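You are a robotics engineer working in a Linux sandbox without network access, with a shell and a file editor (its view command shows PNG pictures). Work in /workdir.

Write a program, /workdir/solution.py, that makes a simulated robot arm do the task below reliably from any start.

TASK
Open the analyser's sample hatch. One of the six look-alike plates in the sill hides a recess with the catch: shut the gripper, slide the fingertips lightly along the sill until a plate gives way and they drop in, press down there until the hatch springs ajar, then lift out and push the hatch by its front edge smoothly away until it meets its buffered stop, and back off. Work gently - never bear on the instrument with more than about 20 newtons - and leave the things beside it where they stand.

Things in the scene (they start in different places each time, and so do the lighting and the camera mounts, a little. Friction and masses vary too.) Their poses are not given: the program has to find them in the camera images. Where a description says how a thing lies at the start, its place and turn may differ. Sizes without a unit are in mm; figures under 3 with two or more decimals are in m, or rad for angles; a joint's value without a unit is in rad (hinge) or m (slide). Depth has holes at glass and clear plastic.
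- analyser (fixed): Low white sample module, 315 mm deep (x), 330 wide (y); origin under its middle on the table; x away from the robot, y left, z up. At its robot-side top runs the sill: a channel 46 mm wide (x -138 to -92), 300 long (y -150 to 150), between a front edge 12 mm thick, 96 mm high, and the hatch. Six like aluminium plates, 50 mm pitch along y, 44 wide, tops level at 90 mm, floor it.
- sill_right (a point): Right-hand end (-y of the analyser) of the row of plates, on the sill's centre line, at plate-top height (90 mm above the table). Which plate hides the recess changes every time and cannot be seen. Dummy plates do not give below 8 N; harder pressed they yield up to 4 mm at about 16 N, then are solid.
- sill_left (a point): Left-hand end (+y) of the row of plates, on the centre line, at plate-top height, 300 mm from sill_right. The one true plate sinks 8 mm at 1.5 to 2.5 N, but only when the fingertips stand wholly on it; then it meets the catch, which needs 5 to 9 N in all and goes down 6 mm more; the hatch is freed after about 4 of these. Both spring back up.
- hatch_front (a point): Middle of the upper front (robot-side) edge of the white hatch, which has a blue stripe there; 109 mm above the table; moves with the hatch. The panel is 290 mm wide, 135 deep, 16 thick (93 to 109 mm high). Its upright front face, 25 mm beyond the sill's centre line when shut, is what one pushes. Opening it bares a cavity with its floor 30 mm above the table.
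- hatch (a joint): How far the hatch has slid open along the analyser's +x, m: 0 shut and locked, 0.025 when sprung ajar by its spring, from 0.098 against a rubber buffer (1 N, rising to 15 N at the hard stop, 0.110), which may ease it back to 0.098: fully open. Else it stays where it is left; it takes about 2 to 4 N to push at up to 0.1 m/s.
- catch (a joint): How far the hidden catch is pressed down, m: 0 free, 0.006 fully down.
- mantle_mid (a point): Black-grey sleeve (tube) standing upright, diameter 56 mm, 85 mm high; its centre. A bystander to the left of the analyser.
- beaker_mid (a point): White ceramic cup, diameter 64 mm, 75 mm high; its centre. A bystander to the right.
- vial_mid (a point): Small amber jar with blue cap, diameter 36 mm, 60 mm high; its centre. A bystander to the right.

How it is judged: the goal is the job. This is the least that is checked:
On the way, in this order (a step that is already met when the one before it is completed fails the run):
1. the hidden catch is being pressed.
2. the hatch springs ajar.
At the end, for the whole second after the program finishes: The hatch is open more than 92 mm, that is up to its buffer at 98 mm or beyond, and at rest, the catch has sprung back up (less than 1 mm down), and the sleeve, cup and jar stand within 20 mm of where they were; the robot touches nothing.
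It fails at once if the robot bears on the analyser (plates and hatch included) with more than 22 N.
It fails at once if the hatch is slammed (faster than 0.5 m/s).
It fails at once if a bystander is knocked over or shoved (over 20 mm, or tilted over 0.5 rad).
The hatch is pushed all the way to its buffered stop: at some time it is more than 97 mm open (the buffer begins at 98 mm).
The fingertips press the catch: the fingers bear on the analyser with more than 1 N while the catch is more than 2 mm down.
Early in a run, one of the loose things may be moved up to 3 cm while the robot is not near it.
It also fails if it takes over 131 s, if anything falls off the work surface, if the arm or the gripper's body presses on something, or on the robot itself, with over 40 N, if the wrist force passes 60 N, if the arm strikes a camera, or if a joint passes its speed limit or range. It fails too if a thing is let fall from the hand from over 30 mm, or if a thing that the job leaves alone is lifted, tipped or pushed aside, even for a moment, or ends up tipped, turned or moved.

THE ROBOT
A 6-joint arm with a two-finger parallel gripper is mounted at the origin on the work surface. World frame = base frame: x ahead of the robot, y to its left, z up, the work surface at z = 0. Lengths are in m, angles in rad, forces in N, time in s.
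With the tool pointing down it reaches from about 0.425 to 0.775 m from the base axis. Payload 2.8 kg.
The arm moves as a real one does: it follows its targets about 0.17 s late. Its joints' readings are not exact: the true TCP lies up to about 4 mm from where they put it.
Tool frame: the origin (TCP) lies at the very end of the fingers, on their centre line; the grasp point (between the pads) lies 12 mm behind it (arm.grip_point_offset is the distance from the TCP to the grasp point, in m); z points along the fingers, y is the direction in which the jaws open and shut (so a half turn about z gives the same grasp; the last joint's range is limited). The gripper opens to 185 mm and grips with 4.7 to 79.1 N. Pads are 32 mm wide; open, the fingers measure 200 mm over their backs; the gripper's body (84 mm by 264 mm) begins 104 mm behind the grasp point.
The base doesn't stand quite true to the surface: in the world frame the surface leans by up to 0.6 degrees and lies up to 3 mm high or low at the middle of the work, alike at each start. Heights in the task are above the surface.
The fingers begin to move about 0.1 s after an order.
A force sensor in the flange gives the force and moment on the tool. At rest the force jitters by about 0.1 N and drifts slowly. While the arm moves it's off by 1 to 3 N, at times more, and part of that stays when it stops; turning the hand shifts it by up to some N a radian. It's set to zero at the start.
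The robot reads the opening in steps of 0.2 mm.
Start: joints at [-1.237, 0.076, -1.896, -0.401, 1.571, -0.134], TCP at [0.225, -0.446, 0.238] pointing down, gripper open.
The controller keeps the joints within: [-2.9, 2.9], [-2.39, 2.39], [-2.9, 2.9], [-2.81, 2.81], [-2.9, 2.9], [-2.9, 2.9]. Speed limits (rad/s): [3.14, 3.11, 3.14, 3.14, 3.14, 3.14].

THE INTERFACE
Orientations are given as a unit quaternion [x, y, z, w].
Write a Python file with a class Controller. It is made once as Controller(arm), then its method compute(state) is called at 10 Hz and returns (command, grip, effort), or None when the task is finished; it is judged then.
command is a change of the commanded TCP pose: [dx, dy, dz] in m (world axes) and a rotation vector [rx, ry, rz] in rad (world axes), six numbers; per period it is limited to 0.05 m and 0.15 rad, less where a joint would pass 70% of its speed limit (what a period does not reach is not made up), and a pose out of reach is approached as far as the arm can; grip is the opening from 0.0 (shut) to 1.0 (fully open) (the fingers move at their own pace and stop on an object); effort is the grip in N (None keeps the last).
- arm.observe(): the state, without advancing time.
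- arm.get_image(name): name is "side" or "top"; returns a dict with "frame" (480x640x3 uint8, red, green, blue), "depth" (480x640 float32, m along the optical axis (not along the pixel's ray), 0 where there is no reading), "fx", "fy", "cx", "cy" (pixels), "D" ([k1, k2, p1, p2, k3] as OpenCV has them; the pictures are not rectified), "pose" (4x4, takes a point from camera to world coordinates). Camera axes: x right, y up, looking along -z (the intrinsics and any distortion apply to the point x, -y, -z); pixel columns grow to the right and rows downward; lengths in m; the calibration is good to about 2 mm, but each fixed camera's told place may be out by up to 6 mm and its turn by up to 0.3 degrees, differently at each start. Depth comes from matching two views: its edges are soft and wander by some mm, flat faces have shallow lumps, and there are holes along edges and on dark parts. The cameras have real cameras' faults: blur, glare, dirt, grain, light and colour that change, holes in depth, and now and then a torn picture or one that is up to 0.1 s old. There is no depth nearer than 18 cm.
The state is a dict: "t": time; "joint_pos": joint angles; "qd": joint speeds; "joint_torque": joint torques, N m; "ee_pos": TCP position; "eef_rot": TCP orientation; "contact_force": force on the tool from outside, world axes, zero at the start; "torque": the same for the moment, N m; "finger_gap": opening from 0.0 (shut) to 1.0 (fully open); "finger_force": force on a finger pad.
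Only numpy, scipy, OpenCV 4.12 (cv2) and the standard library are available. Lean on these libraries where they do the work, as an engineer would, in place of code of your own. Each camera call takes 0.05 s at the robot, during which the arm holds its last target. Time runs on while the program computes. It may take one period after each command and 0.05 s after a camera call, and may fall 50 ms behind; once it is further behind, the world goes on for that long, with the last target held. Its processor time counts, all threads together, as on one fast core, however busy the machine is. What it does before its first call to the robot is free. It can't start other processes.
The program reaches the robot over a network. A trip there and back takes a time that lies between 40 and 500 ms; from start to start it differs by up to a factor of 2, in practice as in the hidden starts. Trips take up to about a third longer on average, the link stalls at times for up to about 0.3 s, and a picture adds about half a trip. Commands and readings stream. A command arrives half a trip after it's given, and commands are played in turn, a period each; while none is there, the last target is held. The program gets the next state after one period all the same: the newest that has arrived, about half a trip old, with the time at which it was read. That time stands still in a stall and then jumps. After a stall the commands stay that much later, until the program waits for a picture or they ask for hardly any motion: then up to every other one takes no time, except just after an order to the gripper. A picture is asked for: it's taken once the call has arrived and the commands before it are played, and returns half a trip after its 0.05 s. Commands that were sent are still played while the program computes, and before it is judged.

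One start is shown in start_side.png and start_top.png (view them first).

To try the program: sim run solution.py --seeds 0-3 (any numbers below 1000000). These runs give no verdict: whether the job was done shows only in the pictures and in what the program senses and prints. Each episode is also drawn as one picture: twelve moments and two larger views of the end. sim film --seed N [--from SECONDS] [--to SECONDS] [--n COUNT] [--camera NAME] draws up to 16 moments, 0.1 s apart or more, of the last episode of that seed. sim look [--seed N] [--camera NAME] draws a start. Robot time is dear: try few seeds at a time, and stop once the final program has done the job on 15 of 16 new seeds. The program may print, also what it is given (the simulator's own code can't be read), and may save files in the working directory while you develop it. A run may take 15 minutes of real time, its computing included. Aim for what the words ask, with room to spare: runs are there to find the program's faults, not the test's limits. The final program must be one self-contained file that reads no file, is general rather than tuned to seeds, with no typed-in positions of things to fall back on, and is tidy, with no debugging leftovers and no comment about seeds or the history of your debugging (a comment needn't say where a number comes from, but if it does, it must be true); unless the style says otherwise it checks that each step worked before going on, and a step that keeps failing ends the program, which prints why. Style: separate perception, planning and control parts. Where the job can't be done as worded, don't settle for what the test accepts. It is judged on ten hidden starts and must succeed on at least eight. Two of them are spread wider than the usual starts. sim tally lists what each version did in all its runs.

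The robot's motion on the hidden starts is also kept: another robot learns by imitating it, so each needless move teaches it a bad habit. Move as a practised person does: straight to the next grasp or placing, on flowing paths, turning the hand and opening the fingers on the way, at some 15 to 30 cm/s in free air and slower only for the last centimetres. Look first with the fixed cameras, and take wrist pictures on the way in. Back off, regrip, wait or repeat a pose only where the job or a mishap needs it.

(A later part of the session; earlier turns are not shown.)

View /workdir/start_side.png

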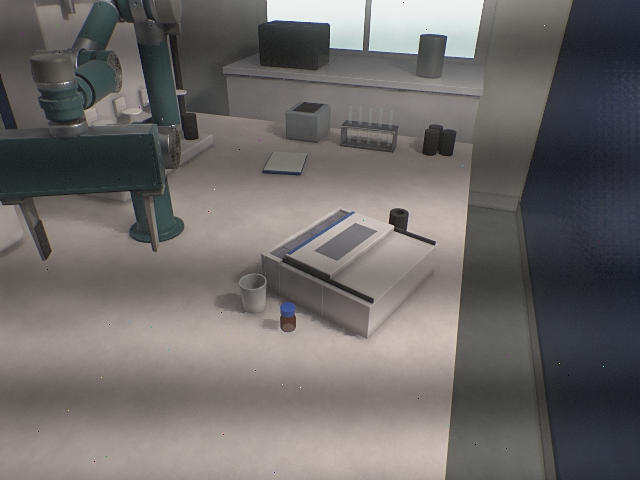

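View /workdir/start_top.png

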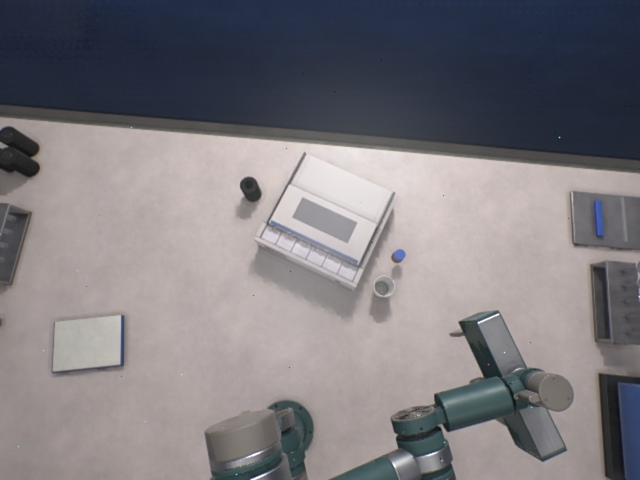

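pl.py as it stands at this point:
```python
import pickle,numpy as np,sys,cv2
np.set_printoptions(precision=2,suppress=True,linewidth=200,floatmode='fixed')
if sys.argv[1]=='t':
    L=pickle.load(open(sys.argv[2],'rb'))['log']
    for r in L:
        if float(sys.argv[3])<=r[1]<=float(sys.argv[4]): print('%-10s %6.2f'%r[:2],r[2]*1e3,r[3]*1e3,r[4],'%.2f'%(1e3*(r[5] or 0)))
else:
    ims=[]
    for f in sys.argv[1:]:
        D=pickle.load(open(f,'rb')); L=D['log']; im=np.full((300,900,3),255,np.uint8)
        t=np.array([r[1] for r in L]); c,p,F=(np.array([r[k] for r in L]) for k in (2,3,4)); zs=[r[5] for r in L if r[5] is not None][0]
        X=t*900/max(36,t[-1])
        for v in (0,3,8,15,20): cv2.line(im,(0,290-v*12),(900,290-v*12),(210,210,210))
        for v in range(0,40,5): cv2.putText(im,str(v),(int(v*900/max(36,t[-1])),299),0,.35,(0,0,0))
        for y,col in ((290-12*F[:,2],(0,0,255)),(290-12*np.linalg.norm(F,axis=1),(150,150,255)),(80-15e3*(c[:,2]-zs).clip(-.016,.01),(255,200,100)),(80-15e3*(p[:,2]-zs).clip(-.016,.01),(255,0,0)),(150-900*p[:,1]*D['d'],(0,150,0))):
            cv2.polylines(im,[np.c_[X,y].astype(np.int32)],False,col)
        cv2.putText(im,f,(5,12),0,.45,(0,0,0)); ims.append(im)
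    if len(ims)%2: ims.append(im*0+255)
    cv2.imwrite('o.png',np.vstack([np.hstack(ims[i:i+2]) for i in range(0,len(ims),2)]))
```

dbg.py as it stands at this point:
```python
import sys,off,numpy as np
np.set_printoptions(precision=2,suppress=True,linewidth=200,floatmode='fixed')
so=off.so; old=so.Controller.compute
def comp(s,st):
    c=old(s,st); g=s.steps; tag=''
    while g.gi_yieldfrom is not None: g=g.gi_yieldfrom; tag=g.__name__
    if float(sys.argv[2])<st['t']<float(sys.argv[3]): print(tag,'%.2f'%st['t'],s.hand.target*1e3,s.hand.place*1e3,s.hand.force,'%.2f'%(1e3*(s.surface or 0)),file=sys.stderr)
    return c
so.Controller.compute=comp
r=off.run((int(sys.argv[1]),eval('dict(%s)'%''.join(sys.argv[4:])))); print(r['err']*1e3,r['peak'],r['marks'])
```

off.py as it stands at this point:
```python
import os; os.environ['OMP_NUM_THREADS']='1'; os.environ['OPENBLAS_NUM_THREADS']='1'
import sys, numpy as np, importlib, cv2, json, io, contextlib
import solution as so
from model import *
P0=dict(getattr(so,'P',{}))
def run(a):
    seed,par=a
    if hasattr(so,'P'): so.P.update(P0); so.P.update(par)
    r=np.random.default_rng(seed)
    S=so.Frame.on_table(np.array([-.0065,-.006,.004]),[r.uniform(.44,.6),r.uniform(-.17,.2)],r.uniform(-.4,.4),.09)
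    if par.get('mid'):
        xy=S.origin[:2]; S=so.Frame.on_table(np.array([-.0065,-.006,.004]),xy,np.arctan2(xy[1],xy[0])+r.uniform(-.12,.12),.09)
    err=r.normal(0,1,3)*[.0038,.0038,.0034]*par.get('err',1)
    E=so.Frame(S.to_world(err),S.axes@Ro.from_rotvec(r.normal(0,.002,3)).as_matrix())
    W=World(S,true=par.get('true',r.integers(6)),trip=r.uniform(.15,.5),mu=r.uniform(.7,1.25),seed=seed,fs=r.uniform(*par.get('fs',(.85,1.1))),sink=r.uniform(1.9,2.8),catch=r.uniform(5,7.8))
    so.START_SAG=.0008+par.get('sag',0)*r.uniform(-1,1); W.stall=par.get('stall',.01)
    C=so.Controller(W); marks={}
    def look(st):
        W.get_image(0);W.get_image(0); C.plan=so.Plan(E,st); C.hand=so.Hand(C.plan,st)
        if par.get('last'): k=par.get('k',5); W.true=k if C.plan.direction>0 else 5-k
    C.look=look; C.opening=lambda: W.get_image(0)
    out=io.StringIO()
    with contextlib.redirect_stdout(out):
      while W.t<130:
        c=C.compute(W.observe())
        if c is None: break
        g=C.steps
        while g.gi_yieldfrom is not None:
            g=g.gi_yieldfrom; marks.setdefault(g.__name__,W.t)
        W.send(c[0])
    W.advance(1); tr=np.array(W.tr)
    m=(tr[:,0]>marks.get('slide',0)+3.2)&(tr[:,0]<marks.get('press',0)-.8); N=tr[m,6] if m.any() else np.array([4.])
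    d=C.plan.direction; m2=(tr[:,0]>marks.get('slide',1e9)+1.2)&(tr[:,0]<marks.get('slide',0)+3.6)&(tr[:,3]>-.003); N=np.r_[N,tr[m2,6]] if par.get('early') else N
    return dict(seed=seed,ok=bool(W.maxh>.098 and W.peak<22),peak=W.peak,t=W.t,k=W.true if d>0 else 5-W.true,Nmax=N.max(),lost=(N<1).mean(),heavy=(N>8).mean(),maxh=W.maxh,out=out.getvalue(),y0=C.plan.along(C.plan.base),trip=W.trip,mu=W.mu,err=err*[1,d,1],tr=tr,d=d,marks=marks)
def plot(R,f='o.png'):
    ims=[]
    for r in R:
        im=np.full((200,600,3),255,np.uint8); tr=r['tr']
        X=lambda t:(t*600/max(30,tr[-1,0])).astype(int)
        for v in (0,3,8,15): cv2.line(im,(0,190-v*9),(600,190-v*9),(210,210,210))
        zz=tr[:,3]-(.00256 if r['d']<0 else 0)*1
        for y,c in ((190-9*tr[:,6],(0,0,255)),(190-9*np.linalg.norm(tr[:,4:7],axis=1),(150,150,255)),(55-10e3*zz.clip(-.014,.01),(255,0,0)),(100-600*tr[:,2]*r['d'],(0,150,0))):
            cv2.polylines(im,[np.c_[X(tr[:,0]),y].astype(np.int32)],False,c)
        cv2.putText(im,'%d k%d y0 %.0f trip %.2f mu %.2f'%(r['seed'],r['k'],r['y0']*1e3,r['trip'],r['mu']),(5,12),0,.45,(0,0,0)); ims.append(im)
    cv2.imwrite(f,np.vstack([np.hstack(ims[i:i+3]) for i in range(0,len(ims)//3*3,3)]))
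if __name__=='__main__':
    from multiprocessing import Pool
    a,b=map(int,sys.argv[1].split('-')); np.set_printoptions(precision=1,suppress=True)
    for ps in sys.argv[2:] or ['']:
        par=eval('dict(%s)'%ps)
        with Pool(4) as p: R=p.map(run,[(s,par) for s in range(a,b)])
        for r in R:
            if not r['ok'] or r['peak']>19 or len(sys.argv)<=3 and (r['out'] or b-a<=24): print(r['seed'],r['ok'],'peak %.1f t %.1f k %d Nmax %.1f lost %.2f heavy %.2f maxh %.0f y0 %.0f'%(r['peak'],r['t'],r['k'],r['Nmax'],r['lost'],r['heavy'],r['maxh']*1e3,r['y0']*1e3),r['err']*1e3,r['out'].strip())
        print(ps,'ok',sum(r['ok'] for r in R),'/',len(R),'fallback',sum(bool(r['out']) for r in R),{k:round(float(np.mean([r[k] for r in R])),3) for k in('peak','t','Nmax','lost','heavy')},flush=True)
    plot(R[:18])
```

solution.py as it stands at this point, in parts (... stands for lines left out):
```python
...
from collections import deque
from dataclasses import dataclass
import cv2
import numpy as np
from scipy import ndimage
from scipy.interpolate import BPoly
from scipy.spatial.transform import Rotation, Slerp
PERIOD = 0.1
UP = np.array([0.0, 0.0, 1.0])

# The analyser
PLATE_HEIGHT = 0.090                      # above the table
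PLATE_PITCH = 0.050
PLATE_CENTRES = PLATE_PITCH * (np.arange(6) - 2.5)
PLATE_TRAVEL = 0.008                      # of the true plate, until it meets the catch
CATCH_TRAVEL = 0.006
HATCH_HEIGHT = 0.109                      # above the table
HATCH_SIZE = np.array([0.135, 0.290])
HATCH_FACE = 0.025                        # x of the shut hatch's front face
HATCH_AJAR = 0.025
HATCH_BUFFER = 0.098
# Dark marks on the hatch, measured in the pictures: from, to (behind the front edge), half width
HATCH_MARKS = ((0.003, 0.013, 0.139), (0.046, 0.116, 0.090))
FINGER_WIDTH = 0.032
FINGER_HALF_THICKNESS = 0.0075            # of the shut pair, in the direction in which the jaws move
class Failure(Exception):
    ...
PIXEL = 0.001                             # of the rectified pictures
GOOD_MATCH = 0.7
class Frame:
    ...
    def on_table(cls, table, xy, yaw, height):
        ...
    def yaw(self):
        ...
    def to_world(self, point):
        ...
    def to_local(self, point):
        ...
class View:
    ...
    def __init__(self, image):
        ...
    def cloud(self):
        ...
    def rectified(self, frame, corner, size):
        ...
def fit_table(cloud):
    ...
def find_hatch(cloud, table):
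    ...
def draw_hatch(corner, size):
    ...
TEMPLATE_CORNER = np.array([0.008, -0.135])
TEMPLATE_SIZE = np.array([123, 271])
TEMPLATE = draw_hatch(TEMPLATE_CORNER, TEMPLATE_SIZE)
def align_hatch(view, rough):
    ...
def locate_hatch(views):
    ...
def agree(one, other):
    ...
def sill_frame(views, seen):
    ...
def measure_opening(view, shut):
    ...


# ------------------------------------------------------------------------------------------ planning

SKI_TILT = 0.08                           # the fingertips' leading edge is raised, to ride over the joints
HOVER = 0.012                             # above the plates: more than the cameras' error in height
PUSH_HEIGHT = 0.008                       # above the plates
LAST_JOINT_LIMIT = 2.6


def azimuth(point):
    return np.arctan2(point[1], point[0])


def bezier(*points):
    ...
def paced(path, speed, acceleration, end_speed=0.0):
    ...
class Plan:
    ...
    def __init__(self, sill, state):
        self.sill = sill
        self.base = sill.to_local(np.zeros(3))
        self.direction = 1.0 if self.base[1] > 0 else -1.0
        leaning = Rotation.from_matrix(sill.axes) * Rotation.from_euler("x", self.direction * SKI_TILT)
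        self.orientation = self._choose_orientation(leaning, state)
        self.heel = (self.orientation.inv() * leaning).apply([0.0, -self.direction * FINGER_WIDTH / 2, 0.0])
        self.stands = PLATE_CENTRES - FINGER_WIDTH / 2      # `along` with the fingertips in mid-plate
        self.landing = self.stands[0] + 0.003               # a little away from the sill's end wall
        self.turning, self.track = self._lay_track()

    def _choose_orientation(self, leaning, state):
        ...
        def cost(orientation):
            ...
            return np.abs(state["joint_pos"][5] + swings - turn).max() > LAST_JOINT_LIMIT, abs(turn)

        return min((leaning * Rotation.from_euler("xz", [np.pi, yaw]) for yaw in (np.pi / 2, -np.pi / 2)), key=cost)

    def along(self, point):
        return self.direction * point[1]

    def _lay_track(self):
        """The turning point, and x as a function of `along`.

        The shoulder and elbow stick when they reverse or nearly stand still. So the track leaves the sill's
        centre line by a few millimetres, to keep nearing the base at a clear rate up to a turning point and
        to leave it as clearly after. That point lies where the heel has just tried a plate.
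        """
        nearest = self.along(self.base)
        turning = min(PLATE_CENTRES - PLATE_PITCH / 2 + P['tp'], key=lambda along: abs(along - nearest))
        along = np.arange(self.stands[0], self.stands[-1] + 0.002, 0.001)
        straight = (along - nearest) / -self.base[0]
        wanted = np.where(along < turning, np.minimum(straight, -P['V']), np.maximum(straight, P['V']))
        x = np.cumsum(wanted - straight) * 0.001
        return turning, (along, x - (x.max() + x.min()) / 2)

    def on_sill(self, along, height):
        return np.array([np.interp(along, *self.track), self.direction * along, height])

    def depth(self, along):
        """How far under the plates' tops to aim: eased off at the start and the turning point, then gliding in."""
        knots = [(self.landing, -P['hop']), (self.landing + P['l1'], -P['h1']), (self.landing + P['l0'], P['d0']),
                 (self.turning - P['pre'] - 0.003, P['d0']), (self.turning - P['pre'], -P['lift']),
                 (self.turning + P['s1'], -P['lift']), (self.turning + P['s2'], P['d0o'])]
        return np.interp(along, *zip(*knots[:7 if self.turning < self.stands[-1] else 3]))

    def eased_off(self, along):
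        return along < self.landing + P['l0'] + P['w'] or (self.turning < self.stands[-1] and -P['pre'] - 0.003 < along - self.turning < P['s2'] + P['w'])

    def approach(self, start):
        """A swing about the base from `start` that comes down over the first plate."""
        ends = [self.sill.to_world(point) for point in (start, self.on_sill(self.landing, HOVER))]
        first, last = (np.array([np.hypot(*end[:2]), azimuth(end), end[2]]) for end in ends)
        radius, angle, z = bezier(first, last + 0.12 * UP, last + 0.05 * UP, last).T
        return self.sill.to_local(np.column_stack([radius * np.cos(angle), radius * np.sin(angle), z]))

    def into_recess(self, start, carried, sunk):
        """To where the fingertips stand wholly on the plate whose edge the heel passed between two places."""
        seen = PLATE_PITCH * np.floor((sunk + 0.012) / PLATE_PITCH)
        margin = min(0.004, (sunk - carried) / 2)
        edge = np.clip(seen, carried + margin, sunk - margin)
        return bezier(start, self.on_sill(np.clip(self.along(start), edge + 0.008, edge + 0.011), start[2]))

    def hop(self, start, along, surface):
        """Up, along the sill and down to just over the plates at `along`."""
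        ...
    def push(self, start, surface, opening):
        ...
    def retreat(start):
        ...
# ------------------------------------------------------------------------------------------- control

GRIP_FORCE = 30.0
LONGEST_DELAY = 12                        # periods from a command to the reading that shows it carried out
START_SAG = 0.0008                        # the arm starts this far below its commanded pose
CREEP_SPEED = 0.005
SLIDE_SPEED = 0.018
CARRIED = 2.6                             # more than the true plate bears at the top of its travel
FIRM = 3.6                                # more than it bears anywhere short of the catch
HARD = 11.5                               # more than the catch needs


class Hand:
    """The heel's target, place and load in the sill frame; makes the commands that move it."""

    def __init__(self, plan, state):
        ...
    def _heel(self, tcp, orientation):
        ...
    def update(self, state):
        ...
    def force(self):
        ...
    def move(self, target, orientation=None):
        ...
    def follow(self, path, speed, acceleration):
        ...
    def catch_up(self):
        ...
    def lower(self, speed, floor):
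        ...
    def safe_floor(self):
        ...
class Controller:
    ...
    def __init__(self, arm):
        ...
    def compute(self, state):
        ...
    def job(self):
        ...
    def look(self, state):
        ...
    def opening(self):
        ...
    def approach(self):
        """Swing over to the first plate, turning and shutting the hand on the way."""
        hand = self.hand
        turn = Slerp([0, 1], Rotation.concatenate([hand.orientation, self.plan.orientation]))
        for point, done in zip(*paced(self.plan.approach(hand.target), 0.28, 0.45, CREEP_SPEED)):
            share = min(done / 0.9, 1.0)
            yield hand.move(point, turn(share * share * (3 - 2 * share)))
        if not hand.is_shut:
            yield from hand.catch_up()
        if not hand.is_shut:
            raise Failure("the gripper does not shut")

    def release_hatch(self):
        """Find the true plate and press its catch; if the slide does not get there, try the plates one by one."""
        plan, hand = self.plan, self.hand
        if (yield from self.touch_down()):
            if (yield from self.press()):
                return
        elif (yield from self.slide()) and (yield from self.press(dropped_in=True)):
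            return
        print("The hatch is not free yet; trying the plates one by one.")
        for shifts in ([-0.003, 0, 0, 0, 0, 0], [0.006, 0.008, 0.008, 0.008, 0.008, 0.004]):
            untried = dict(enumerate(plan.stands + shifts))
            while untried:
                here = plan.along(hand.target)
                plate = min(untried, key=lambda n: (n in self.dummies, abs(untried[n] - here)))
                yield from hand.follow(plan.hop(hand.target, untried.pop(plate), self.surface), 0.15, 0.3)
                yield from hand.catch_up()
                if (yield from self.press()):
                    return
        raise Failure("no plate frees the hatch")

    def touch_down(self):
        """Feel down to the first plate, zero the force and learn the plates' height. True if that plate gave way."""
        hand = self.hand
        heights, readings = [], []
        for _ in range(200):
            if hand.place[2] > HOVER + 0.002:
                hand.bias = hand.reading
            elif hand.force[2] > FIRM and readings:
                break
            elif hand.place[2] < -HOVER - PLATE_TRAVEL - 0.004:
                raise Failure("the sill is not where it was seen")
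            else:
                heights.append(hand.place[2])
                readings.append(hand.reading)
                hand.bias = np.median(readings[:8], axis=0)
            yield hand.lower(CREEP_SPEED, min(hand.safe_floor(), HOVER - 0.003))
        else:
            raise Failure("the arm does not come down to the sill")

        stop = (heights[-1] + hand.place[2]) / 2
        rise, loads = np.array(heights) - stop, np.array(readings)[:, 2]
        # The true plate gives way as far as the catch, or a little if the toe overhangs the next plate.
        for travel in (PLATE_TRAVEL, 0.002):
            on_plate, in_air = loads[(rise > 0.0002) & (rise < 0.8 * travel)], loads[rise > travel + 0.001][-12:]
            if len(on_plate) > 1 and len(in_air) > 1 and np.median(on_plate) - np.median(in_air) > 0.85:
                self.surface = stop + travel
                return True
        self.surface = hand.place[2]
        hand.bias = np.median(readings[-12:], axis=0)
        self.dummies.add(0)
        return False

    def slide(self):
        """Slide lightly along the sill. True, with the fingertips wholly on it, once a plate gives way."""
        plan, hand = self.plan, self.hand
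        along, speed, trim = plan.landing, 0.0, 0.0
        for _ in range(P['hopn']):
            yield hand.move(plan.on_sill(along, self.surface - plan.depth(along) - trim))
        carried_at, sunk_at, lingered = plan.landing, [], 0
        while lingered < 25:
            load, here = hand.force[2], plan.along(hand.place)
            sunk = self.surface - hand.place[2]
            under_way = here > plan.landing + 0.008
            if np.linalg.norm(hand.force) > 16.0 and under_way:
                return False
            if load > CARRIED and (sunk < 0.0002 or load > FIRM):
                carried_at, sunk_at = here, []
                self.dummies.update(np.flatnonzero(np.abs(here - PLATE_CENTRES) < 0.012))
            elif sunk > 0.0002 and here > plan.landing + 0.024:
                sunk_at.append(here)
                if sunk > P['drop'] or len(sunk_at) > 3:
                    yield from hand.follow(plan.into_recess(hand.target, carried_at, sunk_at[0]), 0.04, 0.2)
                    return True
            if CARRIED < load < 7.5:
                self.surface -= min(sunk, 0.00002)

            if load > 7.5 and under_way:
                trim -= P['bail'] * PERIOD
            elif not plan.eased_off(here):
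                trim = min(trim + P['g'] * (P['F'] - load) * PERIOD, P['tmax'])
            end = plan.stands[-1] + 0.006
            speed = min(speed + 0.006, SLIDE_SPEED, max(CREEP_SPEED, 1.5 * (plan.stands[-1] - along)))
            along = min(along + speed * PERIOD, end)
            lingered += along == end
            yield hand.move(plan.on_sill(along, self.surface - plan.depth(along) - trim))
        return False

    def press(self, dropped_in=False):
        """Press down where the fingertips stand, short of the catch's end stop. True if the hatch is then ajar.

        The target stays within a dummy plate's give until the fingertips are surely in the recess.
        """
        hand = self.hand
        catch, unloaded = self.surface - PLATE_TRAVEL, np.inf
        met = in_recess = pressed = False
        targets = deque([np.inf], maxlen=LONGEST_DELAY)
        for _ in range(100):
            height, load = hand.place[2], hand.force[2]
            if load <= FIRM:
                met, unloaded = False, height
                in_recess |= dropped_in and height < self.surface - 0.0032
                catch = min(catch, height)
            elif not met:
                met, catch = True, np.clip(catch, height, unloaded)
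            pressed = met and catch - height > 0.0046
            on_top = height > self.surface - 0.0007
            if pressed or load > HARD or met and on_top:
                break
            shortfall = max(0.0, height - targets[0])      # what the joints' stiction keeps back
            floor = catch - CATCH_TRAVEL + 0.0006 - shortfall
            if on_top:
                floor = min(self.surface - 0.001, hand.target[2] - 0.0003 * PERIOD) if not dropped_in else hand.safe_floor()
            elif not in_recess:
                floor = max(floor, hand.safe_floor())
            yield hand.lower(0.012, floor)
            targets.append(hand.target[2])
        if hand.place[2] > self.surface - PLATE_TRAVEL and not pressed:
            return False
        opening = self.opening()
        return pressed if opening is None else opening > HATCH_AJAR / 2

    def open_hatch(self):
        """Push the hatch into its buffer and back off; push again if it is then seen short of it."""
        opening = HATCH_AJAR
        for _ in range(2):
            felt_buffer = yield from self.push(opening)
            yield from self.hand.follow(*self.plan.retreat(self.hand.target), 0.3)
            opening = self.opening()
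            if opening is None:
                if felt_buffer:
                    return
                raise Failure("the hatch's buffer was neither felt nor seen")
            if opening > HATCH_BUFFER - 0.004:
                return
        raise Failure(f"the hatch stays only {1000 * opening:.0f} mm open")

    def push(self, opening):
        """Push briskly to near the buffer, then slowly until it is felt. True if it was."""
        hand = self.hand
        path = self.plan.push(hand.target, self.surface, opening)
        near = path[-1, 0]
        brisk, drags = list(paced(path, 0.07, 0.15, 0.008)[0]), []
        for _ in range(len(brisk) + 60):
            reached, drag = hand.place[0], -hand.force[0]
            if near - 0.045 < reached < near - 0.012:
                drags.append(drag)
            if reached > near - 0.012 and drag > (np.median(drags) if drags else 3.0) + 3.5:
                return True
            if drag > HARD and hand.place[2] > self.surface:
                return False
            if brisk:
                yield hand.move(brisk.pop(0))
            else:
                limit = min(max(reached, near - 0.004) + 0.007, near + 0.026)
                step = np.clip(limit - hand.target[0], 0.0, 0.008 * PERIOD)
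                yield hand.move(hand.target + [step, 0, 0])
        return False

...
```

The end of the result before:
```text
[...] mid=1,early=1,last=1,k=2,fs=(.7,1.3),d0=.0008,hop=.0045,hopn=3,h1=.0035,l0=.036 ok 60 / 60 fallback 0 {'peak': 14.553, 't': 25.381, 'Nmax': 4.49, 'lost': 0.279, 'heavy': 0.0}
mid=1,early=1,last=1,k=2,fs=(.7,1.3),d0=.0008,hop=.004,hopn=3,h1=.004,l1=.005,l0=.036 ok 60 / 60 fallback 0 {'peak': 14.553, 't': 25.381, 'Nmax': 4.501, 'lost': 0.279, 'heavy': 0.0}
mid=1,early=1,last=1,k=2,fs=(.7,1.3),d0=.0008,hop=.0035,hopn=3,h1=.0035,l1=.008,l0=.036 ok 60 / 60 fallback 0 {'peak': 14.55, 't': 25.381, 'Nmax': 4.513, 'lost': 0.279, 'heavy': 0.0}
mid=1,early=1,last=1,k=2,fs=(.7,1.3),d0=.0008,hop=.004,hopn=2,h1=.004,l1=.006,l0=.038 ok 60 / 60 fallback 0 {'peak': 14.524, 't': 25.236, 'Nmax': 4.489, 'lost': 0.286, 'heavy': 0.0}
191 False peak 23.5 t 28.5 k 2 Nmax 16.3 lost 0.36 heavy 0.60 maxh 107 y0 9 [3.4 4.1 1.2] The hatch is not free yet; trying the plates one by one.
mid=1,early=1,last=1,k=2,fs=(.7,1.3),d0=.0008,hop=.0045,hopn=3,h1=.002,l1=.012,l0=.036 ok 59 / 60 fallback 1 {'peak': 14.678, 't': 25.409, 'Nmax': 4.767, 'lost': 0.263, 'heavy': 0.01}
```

```bash
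cd /workdir; python3 - <<'E'
s=open('tail.py').read()
s=s[:s.index("\nP=dict")]
i=s.index('    def _lay_track'); j=s.index('    def approach(self, start)')
s=s[:i]+'''    def _lay_track(self):
        """The turning point, and x as a function of `along`.

        The shoulder and elbow stick when they reverse or nearly stand still. So the track leaves the sill's
        centre line by a few millimetres, to keep nearing the base at a clear rate up to a turning point and
        to leave it as clearly after. That point lies where the heel has just tried a plate.
        """
        nearest, step = self.along(self.base), 0.001
        turning = min(PLATE_CENTRES - PLATE_PITCH / 2 + 0.014, key=lambda along: abs(along - nearest))
        along = np.arange(self.stands[0], self.stands[-1] + 2 * step, step)
        straight = (along - nearest) / -self.base[0]
        wanted = np.where(along < turning, np.minimum(straight, -RADIAL_SLOPE), np.maximum(straight, RADIAL_SLOPE))
        x = np.cumsum(wanted - straight) * step
        return turning, (along, x - (x.max() + x.min()) / 2)

    def _lay_profile(self):
        """The stretches on which the fingertips are eased off, and their target height as a function of `along`.

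        Under load, stiction turns a joint's reversal into a surge of force. So after the first touch and at
        the turning point the target rises over the plate just tried, and glides back in before the next.
        """
        start, turn = self.landing, self.turning
        eased = [(-np.inf, start + 0.040)]
        knots = [(start + 0.005, 0.004), (start + 0.036, -0.0009)]
        if turn < self.stands[-1]:
            eased.append((turn - 0.003, turn + 0.034))
            knots += [(turn - 0.003, -0.0009), (turn, 0.0025), (turn + 0.005, 0.0025), (turn + 0.030, -0.0005)]
        return eased, tuple(zip(*knots))

    def is_eased(self, along):
        return any(first < along < last for first, last in self.eased)

    def on_sill(self, along, height):
        return np.array([np.interp(along, *self.track), self.direction * along, height])

    def sliding(self, along, surface):
        return self.on_sill(along, surface + np.interp(along, *self.profile))

'''+s[j:]
s=s.replace("        self.turning, self.track = self._lay_track()\n","        self.turning, self.track = self._lay_track()\n        self.eased, self.profile = self._lay_profile()\n")
s=s.replace("LAST_JOINT_LIMIT = 2.6","RADIAL_SLOPE = 0.12                       # least change of the distance from the base per length of sill\nLAST_JOINT_LIMIT = 2.6")
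s=s.replace("""CARRIED = 2.6  ""","""SLIDE_LOAD = 4.5
SLIDE_GAIN = 1e-4                         # m/s per N; low, because the readings come late
CARRIED = 2.6  """).replace("FIRM = 3.6","FIRM = 3.5").replace("HARD = 11.5 ","HEAVY = 8.5                               # a dummy plate is yielding\nHARD = 11.5 ")
i=s.index("        stop = (heights[-1]"); j=s.index("    def open_hatch")
s=s[:i]+'''        stop = (heights[-1] + hand.place[2]) / 2
        rise, loads = np.array(heights) - stop, np.array(readings)[:, 2]
        # The true plate gives way as far as the catch, or only a little if the toe overhangs the next plate.
        for travel in (PLATE_TRAVEL, 0.002):
            on_plate, in_air = loads[(rise > 0.0002) & (rise < 0.0008 + travel / 2)], loads[rise > travel + 0.001]
            if len(on_plate) > 1 and len(in_air) > 1 and np.median(on_plate) - np.median(in_air[-12:]) > 0.7:
                self.surface = stop + travel
                return True
        self.surface = hand.place[2]
        hand.bias = np.median(readings[-12:], axis=0)
        self.dummies.add(0)
        return False

    def slide(self):
        """Slide lightly along the sill. True, with the fingertips wholly on it, once a plate gives way."""
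        plan, hand = self.plan, self.hand
        along, end, speed, trim = plan.landing, plan.stands[-1] + 0.006, 0.0, 0.0
        for _ in range(3):
            yield hand.move(plan.sliding(along, self.surface))
        carried_at, sunk_at, lingered = plan.landing, [], 0
        while lingered < 2 * LONGEST_DELAY:
            here, sunk, load = plan.along(hand.place), self.surface - hand.place[2], hand.force[2]
            if here > plan.landing + 0.008 and (load > HEAVY or np.linalg.norm(hand.force) > 14.0):
                return False
            if load > FIRM or (load > CARRIED and sunk < 0.0002):
                carried_at, sunk_at = here, []
                self.dummies.update(np.flatnonzero(np.abs(here - PLATE_CENTRES) < 0.012))
                if load < HEAVY - 1.0:
                    self.surface -= min(sunk, 0.00002)      # follows the sill's slope, but not a sinking plate
            elif sunk > 0.0002 and here > plan.landing + 0.024:
                sunk_at.append(here)
                if sunk > 0.0004 or len(sunk_at) > 3:
                    yield from hand.follow(plan.into_recess(hand.target, carried_at, sunk_at[0]), 0.04, 0.2)
                    return True
            elif sunk < -0.0007:
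                hand.bias = hand.bias + 0.2 * hand.force

            if not plan.is_eased(here):
                trim = min(trim + SLIDE_GAIN * (SLIDE_LOAD - load) * PERIOD, 0.0008)
            speed = min(speed + 0.06 * PERIOD, SLIDE_SPEED, max(CREEP_SPEED, 1.5 * (plan.stands[-1] - along)))
            along = min(along + speed * PERIOD, end)
            lingered += along == end
            yield hand.move(plan.sliding(along, self.surface - trim))
        return False

    def press(self, dropped_in=False):
        """Press down where the fingertips stand, short of the catch's end stop. True if the hatch is then ajar.

        After a drop the catch's height follows from the plates'; otherwise it is felt for. The target stays
        within a dummy plate's give until the fingertips are surely in the recess.
        """
        hand = self.hand
        catch, free_down_to = self.surface - PLATE_TRAVEL, np.inf
        in_recess = pressed = False
        targets = deque([np.inf], maxlen=LONGEST_DELAY)
        for _ in range(100):
            height, load = hand.place[2], hand.force[2]
            on_top = not dropped_in and height > self.surface - 0.0007
            if dropped_in:
                in_recess |= load <= FIRM and height < self.surface - 0.0032
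            elif load <= FIRM:
                catch, free_down_to = min(catch, height), height
            elif free_down_to is not None:
                catch, free_down_to = np.clip(catch, height, free_down_to), None
            pressed = catch - height > CATCH_RELEASE + 0.0006
            if pressed or load > (FIRM if on_top else HARD):
                break
            shortfall = max(0.0, height - targets[0])       # what the joints' stiction keeps back
            floor = self.surface - 0.001 if on_top else catch - CATCH_TRAVEL + 0.0006 - shortfall
            yield hand.lower(0.012, floor if in_recess or on_top else max(floor, hand.safe_floor()))
            targets.append(hand.target[2])
        if catch - hand.place[2] < CATCH_RELEASE - 0.001:
            return False
        opening = self.opening()
        return pressed if opening is None else opening > HATCH_AJAR / 2

'''+s[j:]
s=s.replace("else 3.0) + 3.5","else 3.0) + 3.0")
s=s.replace("""                yield from hand.catch_up()
                if (yield""","""                yield from hand.catch_up()
                hand.bias = hand.reading
                if (yield""")
open('tail.py','w').write(s)
s=open('head.py').read().replace("CATCH_TRAVEL = 0.006\n","CATCH_RELEASE = 0.004\nCATCH_TRAVEL = 0.006\n"); open('head.py','w').write(s)
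E
sed -i 's/sink=r.uniform(1.9,2.8),catch=r.uniform(5,7.8)/sink=r.uniform(1.5,2.7),catch=r.uniform(4.2,7.8)/' off.py
cat head.py tail.py > solution.py; python3 off.py 0-120 'fs=(.8,1.2)'; python3 off.py 200-300 'mid=1,sag=.0002,stall=.03'; python3 off.py 500-600 err=1.6
```

```bash
cd /workdir; mkdir -p data/old; mv data/run_* data/old/; cat solution.py logw.py > dev.py; sim run dev.py --seeds 2-7; python3 pl.py data/run_*
```

View /workdir/o.png

```text
fs=(.8,1.2) ok 120 / 120 fallback 0 {'peak': 14.088, 't': 27.741, 'Nmax': 4.241, 'lost': 0.136, 'heavy': 0.0}
209 True peak 17.5 t 28.1 k 0 Nmax 1.6 lost 0.95 heavy 0.00 maxh 107 y0 48 [-0.4  8.7 -0.2] The hatch is not free yet; trying the plates one by one.
277 True peak 16.4 t 25.0 k 0 Nmax 1.2 lost 0.98 heavy 0.00 maxh 107 y0 50 [-2.9  6.7  0.9] The hatch is not free yet; trying the plates one by one.
mid=1,sag=.0002,stall=.03 ok 100 / 100 fallback 2 {'peak': 14.514, 't': 27.78, 'Nmax': 4.114, 'lost': 0.208, 'heavy': 0.0}
512 True peak 17.1 t 26.3 k 0 Nmax 1.6 lost 0.96 heavy 0.00 maxh 106 y0 331 [13.3  8.3  0.3] The hatch is not free yet; trying the plates one by one.
570 True peak 16.2 t 25.4 k 0 Nmax 0.9 lost 1.00 heavy 0.00 maxh 107 y0 103 [-8.2  8.5  5.6] The hatch is not free yet; trying the plates one by one.
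578 True peak 14.4 t 50.9 k 2 Nmax 4.0 lost 0.00 heavy 0.00 maxh 107 y0 17 [-3.3 -3.2  1.8] The hatch is not free yet; trying the plates one by one.
596 True peak 16.2 t 26.6 k 0 Nmax 0.9 lost 1.00 heavy 0.00 maxh 107 y0 138 [ 0.7 12.3  0.6] The hatch is not free yet; trying the plates one by one.
err=1.6 ok 100 / 100 fallback 4 {'peak': 14.3, 't': 27.159, 'Nmax': 4.168, 'lost': 0.164, 'heavy': 0.0}
```

```text
seed 2: ran (33.3 s, 0.28 s of it while the program computed)
  peaks (forces smoothed over 0.04 s; joint_speed as a share of its limit): {'wrist_N': 14.02, 'joint_speed': 0.24}
  printed:
    opening 0.024 pictures so far 3
    opening 0.097 pictures so far 4
    data/run_569_-18.pkl dir 1.0 y0 105 surface -5.6 {0, np.int64(1), np.int64(2), np.int64(3), np.int64(4)}
seed 3: ran (15.24 s, 0.14 s of it while the program computed)
  peaks (forces smoothed over 0.04 s; joint_speed as a share of its limit): {'wrist_N': 9.53, 'joint_speed': 0.19}
  printed:
    opening 0.024 pictures so far 3
    opening 0.097 pictures so far 4
    data/run_501_-41.pkl dir 1.0 y0 221 surface 4.3 set()
seed 4: ran (31.18 s, 0.05 s of it while the program computed)
  peaks (forces smoothed over 0.04 s; joint_speed as a share of its limit): {'wrist_N': 14.47, 'joint_speed': 0.29}
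  printed:
    opening 0.024 pictures so far 3
    opening 0.097 pictures so far 4
    data/run_564_101.pkl dir -1.0 y0 274 surface -1.8 {0, np.int64(1), np.int64(2), np.int64(3)}
seed 5: ran (26.35 s, 0.33 s of it while the program computed)
  peaks (forces smoothed over 0.04 s; joint_speed as a share of its limit): {'wrist_N': 13.59, 'joint_speed': 0.26}
  printed:
    opening 0.025 pictures so far 3
    opening 0.096 pictures so far 4
    data/run_577_57.pkl dir -1.0 y0 107 surface -4.5 {0, np.int64(1)}
seed 6: ran (16.37 s)
  peaks (forces smoothed over 0.04 s; joint_speed as a share of its limit): {'wrist_N': 9.95, 'joint_speed': 0.37}
  printed:
    opening 0.024 pictures so far 3
    opening 0.096 pictures so far 4
    data/run_476_-129.pkl dir 1.0 y0 83 surface -0.7 set()
seed 7: ran (18.48 s)
  peaks (forces smoothed over 0.04 s; joint_speed as a share of its limit): {'wrist_N': 10.31, 'joint_speed': 0.23}
  printed:
    opening 0.024 pictures so far 3
    opening 0.096 pictures so far 4
    data/run_588_48.pkl dir 1.0 y0 45 surface -2.3 set()
seed 2 drawn, picture: /workdir/pics/film_27_2.png
seed 3 drawn, picture: /workdir/pics/film_27_3.png
seed 4 drawn, picture: /workdir/pics/film_27_4.png
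seed 5 drawn, picture: /workdir/pics/film_27_5.png
seed 6 drawn, picture: /workdir/pics/film_27_6.png
seed 7 drawn, picture: /workdir/pics/film_27_7.png
6 run
```

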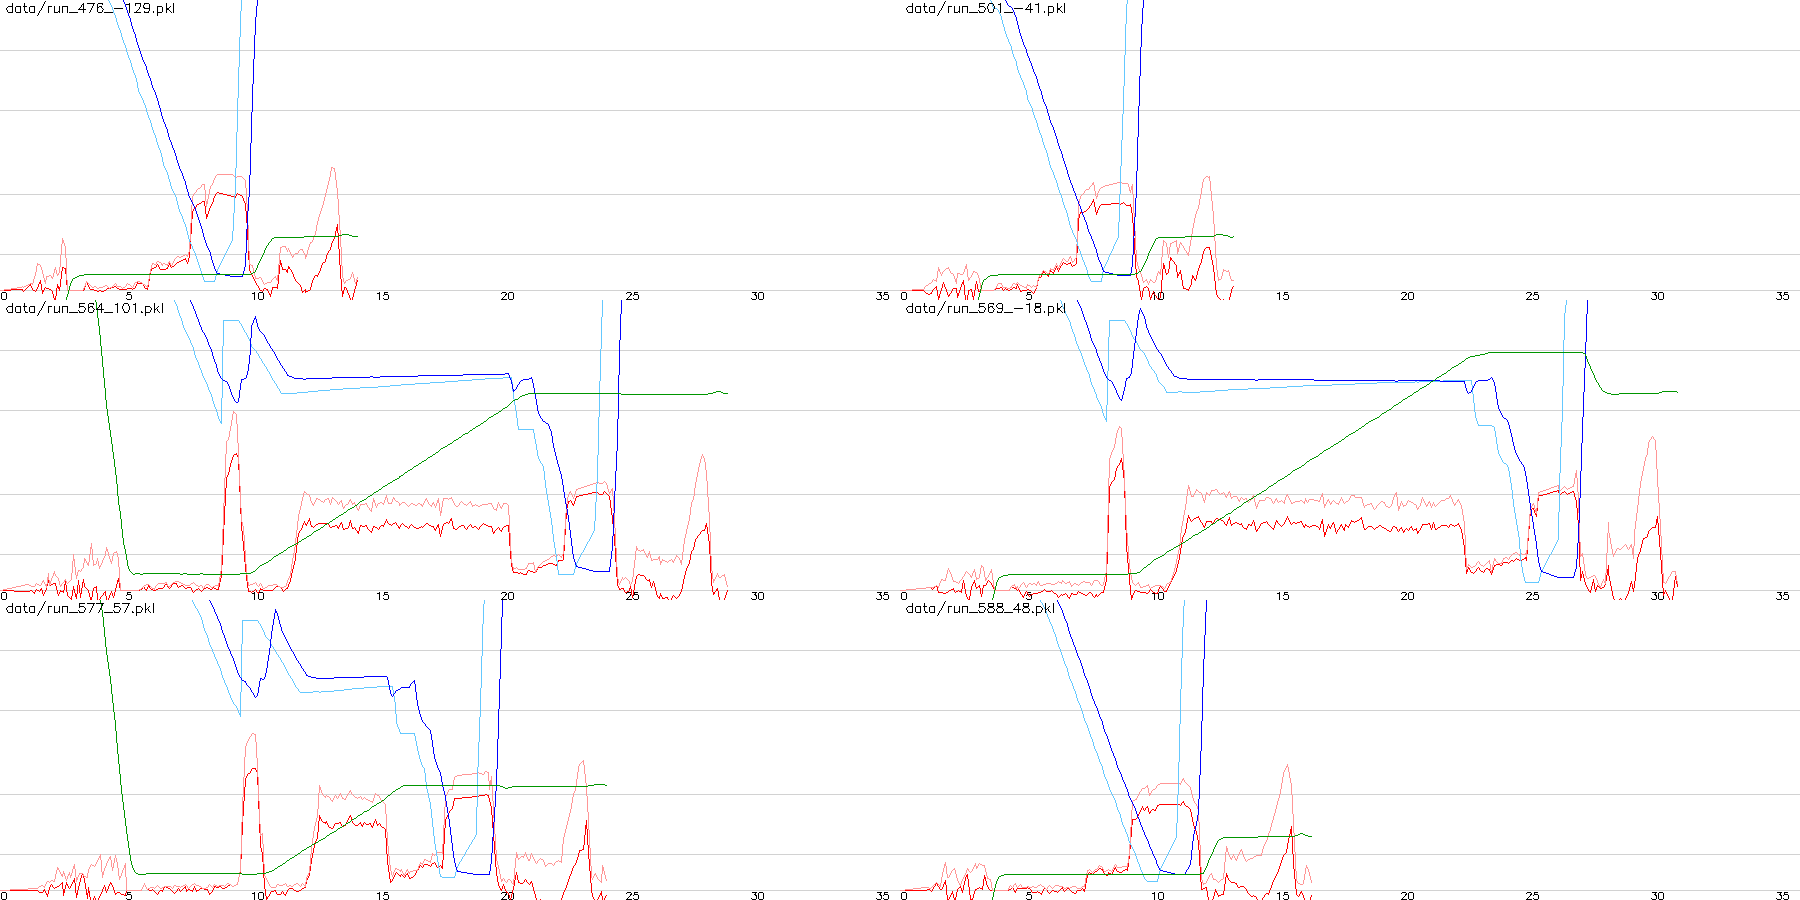

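```bash
cd /workdir; python3 - <<'E'
s=open('tail.py').read()
s=s.replace("SLIDE_LOAD = 4.5\n","SLIDE_LOAD = (4.0, 5.8)                   # the range aimed for\n").replace("SLIDE_GAIN = 1e-4  ","SLIDE_GAIN = 1.5e-4")
s=s.replace("(SLIDE_LOAD - load)","(np.clip(load, *SLIDE_LOAD) - load)")
open('tail.py','w').write(s)
E
cat head.py tail.py > solution.py; python3 off.py 0-80 'last=1,stall=.04'; python3 off.py 200-300 'mid=1,last=1,sag=.0002,stall=.03'; python3 dbg.py 578 6.5 11 err=1.6 2>&1 | tail -25
cat > stats.py <<'E'
import pickle,glob,numpy as np
for f in sorted(glob.glob('data/run_*')):
    D=pickle.load(open(f,'rb')); L=D['log']; d=D['d']; tag=np.array([r[0] for r in L]); p=np.array([r[3] for r in L])*1e3; F=np.array([r[4] for r in L]); zs=L[-1][5]*1e3
    s='%-24s zs %5.1f'%(f[5:],zs)
    if 'slide*' in tag:
        i=np.flatnonzero((tag=='slide')&(F[:,2]>2.6))[-1]; y=d*(p[i,1]+p[i+1,1])/2; s+=' yerr %5.1f'%((y+25)%50-25)
        m=(tag=='slide')&(d*p[:,1]>-128); s+=' slideN max %.1f'%F[m,2].max()
    elif 'slide' not in tag:
        m=tag=='touch_down'; s+=' step %.2f'%(np.median(F[m&(p[:,2]<zs-3)&(p[:,2]>zs-7.5),2])-np.median(F[m&(p[:,2]>zs+1)&(p[:,2]<12),2][-12:]))
    if 'slide' in tag:
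        m=tag=='touch_down'; r=p[:,2]-L[np.flatnonzero(tag=='slide')[0]][5]*1e3; s+=' nostep %.2f'%(np.median(F[m&(r>.2)&(r<4.8),2])-np.median(F[m&(r>9)&(p[:,2]<13.9),2][-12:]))
    m=(p[:,2]<zs-8.8); s+=' catch %.1f-%.1f depth %.1f'%(F[m,2][0],F[m,2].max(),zs-p[:,2].min())
    m=(p[:,0]>105)&(-F[:,0]>4.2)&(np.arange(len(p))<=p[:,0].argmax()); c=np.polyfit(-F[m,0],p[m,0],1); s+=' xerr %5.1f into %.1f push %.1f'%(np.polyval(c,2.8)-115.5,p[:,0].max()-np.polyval(c,2.8),(-F[p[:,0]>40,0]).max())
    print(s)
E
cat solution.py logw.py > dev.py; python3 stats.py; mv data/run_* data/old/; sim run dev.py --seeds 8-15 | grep -v drawn; python3 pl.py data/run_*; python3 stats.py
```

View /workdir/o.png

```text
last=1,stall=.04 ok 80 / 80 fallback 0 {'peak': 14.394, 't': 35.72, 'Nmax': 5.552, 'lost': 0.048, 'heavy': 0.0}
mid=1,last=1,sag=.0002,stall=.03 ok 100 / 100 fallback 0 {'peak': 14.523, 't': 35.123, 'Nmax': 5.28, 'lost': 0.144, 'heavy': 0.0}
slide 8.60 [  1.10 136.20   3.00] [  1.63 137.88  -2.10] [-7.16 -1.76 11.05] -1.00
slide 8.70 [  1.10 134.40   3.00] [  1.65 137.88  -2.38] [-7.58 -1.65 11.30] -1.00
slide 8.80 [  1.10 132.60   2.94] [  1.66 137.89  -2.58] [-7.75 -1.48 11.62] -1.00
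slide 8.94 [  1.10 130.80   2.65] [  1.53 137.87  -2.74] [-5.51 -1.18 11.53] -1.00
slide 9.02 [  1.10 129.00   2.37] [  1.11 137.77  -1.52] [3.33 0.37 9.84] -1.00
slide 9.10 [  1.10 127.20   2.16] [  0.64 137.67  -0.93] [3.85 1.02 3.78] -0.93
slide 9.24 [  1.10 125.40   1.87] [ -0.23 137.49  -0.89] [2.31 0.51 2.29] -0.93
slide 9.32 [  1.10 123.60   1.59] [ -0.75 137.39  -0.83] [ 0.13  0.26 -0.12] -0.93
slide 9.42 [  1.10 121.80   1.30] [ -0.95 136.85  -0.38] [-0.33  0.30  0.05] -0.93
slide 9.52 [  1.10 120.00   1.02] [ -0.40 135.49   0.52] [-0.01  0.05  0.06] -0.93
slide 9.62 [  1.10 118.20   0.74] [  0.34 133.83   1.39] [-0.03  0.14  0.05] -0.93
slide 9.72 [  1.10 116.40   0.45] [  1.01 132.08   1.98] [-0.18 -0.08 -0.09] -0.93
slide 9.80 [  1.10 114.60   0.17] [  1.50 130.66   2.31] [0.01 0.10 0.06] -0.93
slide 9.90 [  1.10 112.80  -0.12] [  2.04 128.89   2.63] [0.16 0.08 0.13] -0.93
slide 10.04 [  1.10 111.00  -0.40] [  2.01 126.32   2.34] [ 0.26  0.15 -0.07] -0.93
slide 10.12 [  1.10 109.20  -0.69] [  1.87 124.84   2.04] [-0.10  0.13  0.07] -0.93
slide 10.22 [  1.10 107.40  -0.97] [  1.69 123.00   1.65] [ 0.02 -0.12  0.07] -0.93
slide 10.32 [  1.10 105.60  -1.26] [  1.56 121.18   1.29] [-0.07  0.17 -0.17] -0.93
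slide 10.44 [  1.10 103.80  -1.54] [  1.45 119.02   0.87] [-0.15  0.12  0.13] -0.93
slide 10.50 [  1.10 102.00  -1.83] [  1.41 117.94   0.68] [ 0.08 -0.02 -0.12] -0.93
slide 10.62 [  1.10 100.20  -1.83] [  1.35 115.78   0.30] [-0.15 -0.07  0.27] -0.93
slide 10.72 [ 1.10 98.40 -1.83] [  1.32 113.99   0.00] [-0.03 -0.17  0.16] -0.93
slide 10.82 [ 1.10 96.60 -1.83] [  1.30 112.21  -0.30] [-0.02 -0.04 -0.30] -0.93
slide 10.90 [ 1.10 94.80 -1.83] [  1.29 110.78  -0.53] [-0.01 -0.21 -0.32] -0.93
[-3.30 -3.19  1.83] 14.410096453040532 {'approach': 1.2399999999999847, 'release_hatch': 4.239999999999963, 'touch_down': 4.239999999999963, 'slide': 8.440000000000463, 'follow': 12.539999999999647, 'press': 13.039999999999548, 'catch_up': 23.640000000002868, 'open_hatch': 42.57499999999752, 'push': 42.57499999999752}
run_476_-129.pkl         zs  -0.7 step 2.12 catch 7.1-8.2 depth 13.1 xerr  -4.3 into 6.1 push 9.4
run_501_-41.pkl          zs   4.3 step 2.04 catch 6.4-7.5 depth 13.1 xerr  -6.6 into 5.8 push 8.8
run_564_101.pkl          zs  -1.8 yerr   0.8 slideN max 6.0 nostep -0.08 catch 6.6-8.2 depth 13.2 xerr   1.0 into 6.2 push 10.1
run_569_-18.pkl          zs  -5.6 yerr   0.6 slideN max 6.2 nostep -0.10 catch 6.8-8.3 depth 13.1 xerr  -8.1 into 7.4 push 11.5
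run_577_57.pkl           zs  -4.5 yerr  -3.2 slideN max 6.2 nostep 0.37 catch 6.1-8.0 depth 13.2 xerr  -0.1 into 6.4 push 9.9
run_588_48.pkl           zs  -2.3 step 1.57 catch 6.0-7.4 depth 12.9 xerr  -2.2 into 6.8 push 9.8
seed 8: ran (24.47 s)
  peaks (forces smoothed over 0.04 s; joint_speed as a share of its limit): {'wrist_N': 14.08, 'joint_speed': 0.24}
  printed:
    opening 0.024 pictures so far 3
    opening 0.096 pictures so far 4
    data/run_529_194.pkl dir -1.0 y0 206 surface -2.0 {0, np.int64(1)}
seed 9: ran (19.62 s)
  peaks (forces smoothed over 0.04 s; joint_speed as a share of its limit): {'wrist_N': 11.25, 'joint_speed': 0.27}
  printed:
    opening 0.024 pictures so far 3
    opening 0.096 pictures so far 4
    data/run_545_48.pkl dir -1.0 y0 113 surface -5.2 set()
seed 10: ran (20.11 s)
  peaks (forces smoothed over 0.04 s; joint_speed as a share of its limit): {'wrist_N': 12.39, 'joint_speed': 0.3}
  printed:
    opening 0.025 pictures so far 3
    opening 0.097 pictures so far 4
    data/run_505_-45.pkl dir -1.0 y0 6 surface -3.4 set()
seed 11: ran (32.42 s)
  peaks (forces smoothed over 0.04 s; joint_speed as a share of its limit): {'wrist_N': 14.44, 'joint_speed': 0.29}
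  printed:
    opening 0.024 pictures so far 3
    opening 0.097 pictures so far 4
    data/run_555_73.pkl dir -1.0 y0 204 surface -7.1 {0, np.int64(1), np.int64(2), np.int64(3)}
seed 12: ran (34.59 s)
  peaks (forces smoothed over 0.04 s; joint_speed as a share of its limit): {'wrist_N': 14.13, 'joint_speed': 0.21}
  printed:
    opening 0.024 pictures so far 3
    opening 0.098 pictures so far 4
    data/run_535_159.pkl dir -1.0 y0 56 surface -0.8 {0, np.int64(1), np.int64(2), np.int64(3)}
seed 13: ran (31.3 s)
  peaks (forces smoothed over 0.04 s; joint_speed as a share of its limit): {'wrist_N': 14.06, 'joint_speed': 0.25}
  printed:
    opening 0.024 pictures so far 3
    opening 0.097 pictures so far 4
    data/run_505_115.pkl dir -1.0 y0 123 surface -5.3 {0, np.int64(1), np.int64(2), np.int64(3)}
seed 14: ran (31.6 s)
  peaks (forces smoothed over 0.04 s; joint_speed as a share of its limit): {'wrist_N': 13.33, 'joint_speed': 0.35}
  printed:
    opening 0.024 pictures so far 3
    opening 0.097 pictures so far 4
    data/run_445_-64.pkl dir -1.0 y0 51 surface 1.4 {0, np.int64(1), np.int64(2), np.int64(3)}
seed 15: ran (22.12 s)
  peaks (forces smoothed over 0.04 s; joint_speed as a share of its limit): {'wrist_N': 14.2, 'joint_speed': 0.27}
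  printed:
    opening 0.025 pictures so far 3
    opening 0.097 pictures so far 4
    data/run_490_22.pkl dir 1.0 y0 30 surface -2.4 {0, np.int64(1)}
8 run
run_445_-64.pkl          zs   1.4 yerr   2.8 slideN max 7.0 nostep -0.34 catch 7.2-7.9 depth 13.1 xerr   0.7 into 5.9 push 9.3
run_490_22.pkl           zs  -2.4 yerr  -5.6 slideN max 6.2 nostep 0.05 catch 7.5-8.0 depth 13.1 xerr  -1.5 into 5.5 push 8.9
run_505_-45.pkl          zs  -3.4 step 1.67 catch 6.4-8.0 depth 13.1 xerr   1.7 into 6.9 push 11.0
run_505_115.pkl          zs  -5.3 yerr   0.2 slideN max 6.7 nostep 0.13 catch 6.9-7.8 depth 13.2 xerr  -6.2 into 6.7 push 10.4
run_529_194.pkl          zs  -2.0 yerr  -0.5 slideN max 5.5 nostep 0.21 catch 6.6-7.9 depth 12.9 xerr  -1.3 into 6.3 push 9.8
run_535_159.pkl          zs  -0.8 yerr   8.2 slideN max 6.4 nostep 0.49 catch 7.1-7.9 depth 13.0 xerr   1.1 into 5.9 push 9.4
run_545_48.pkl           zs  -5.2 step 2.16 catch 6.6-7.5 depth 13.0 xerr  -2.4 into 6.1 push 10.1
run_555_73.pkl           zs  -7.1 yerr   0.9 slideN max 6.6 nostep -0.18 catch 6.8-7.8 depth 13.2 xerr   1.4 into 7.2 push 10.9
```

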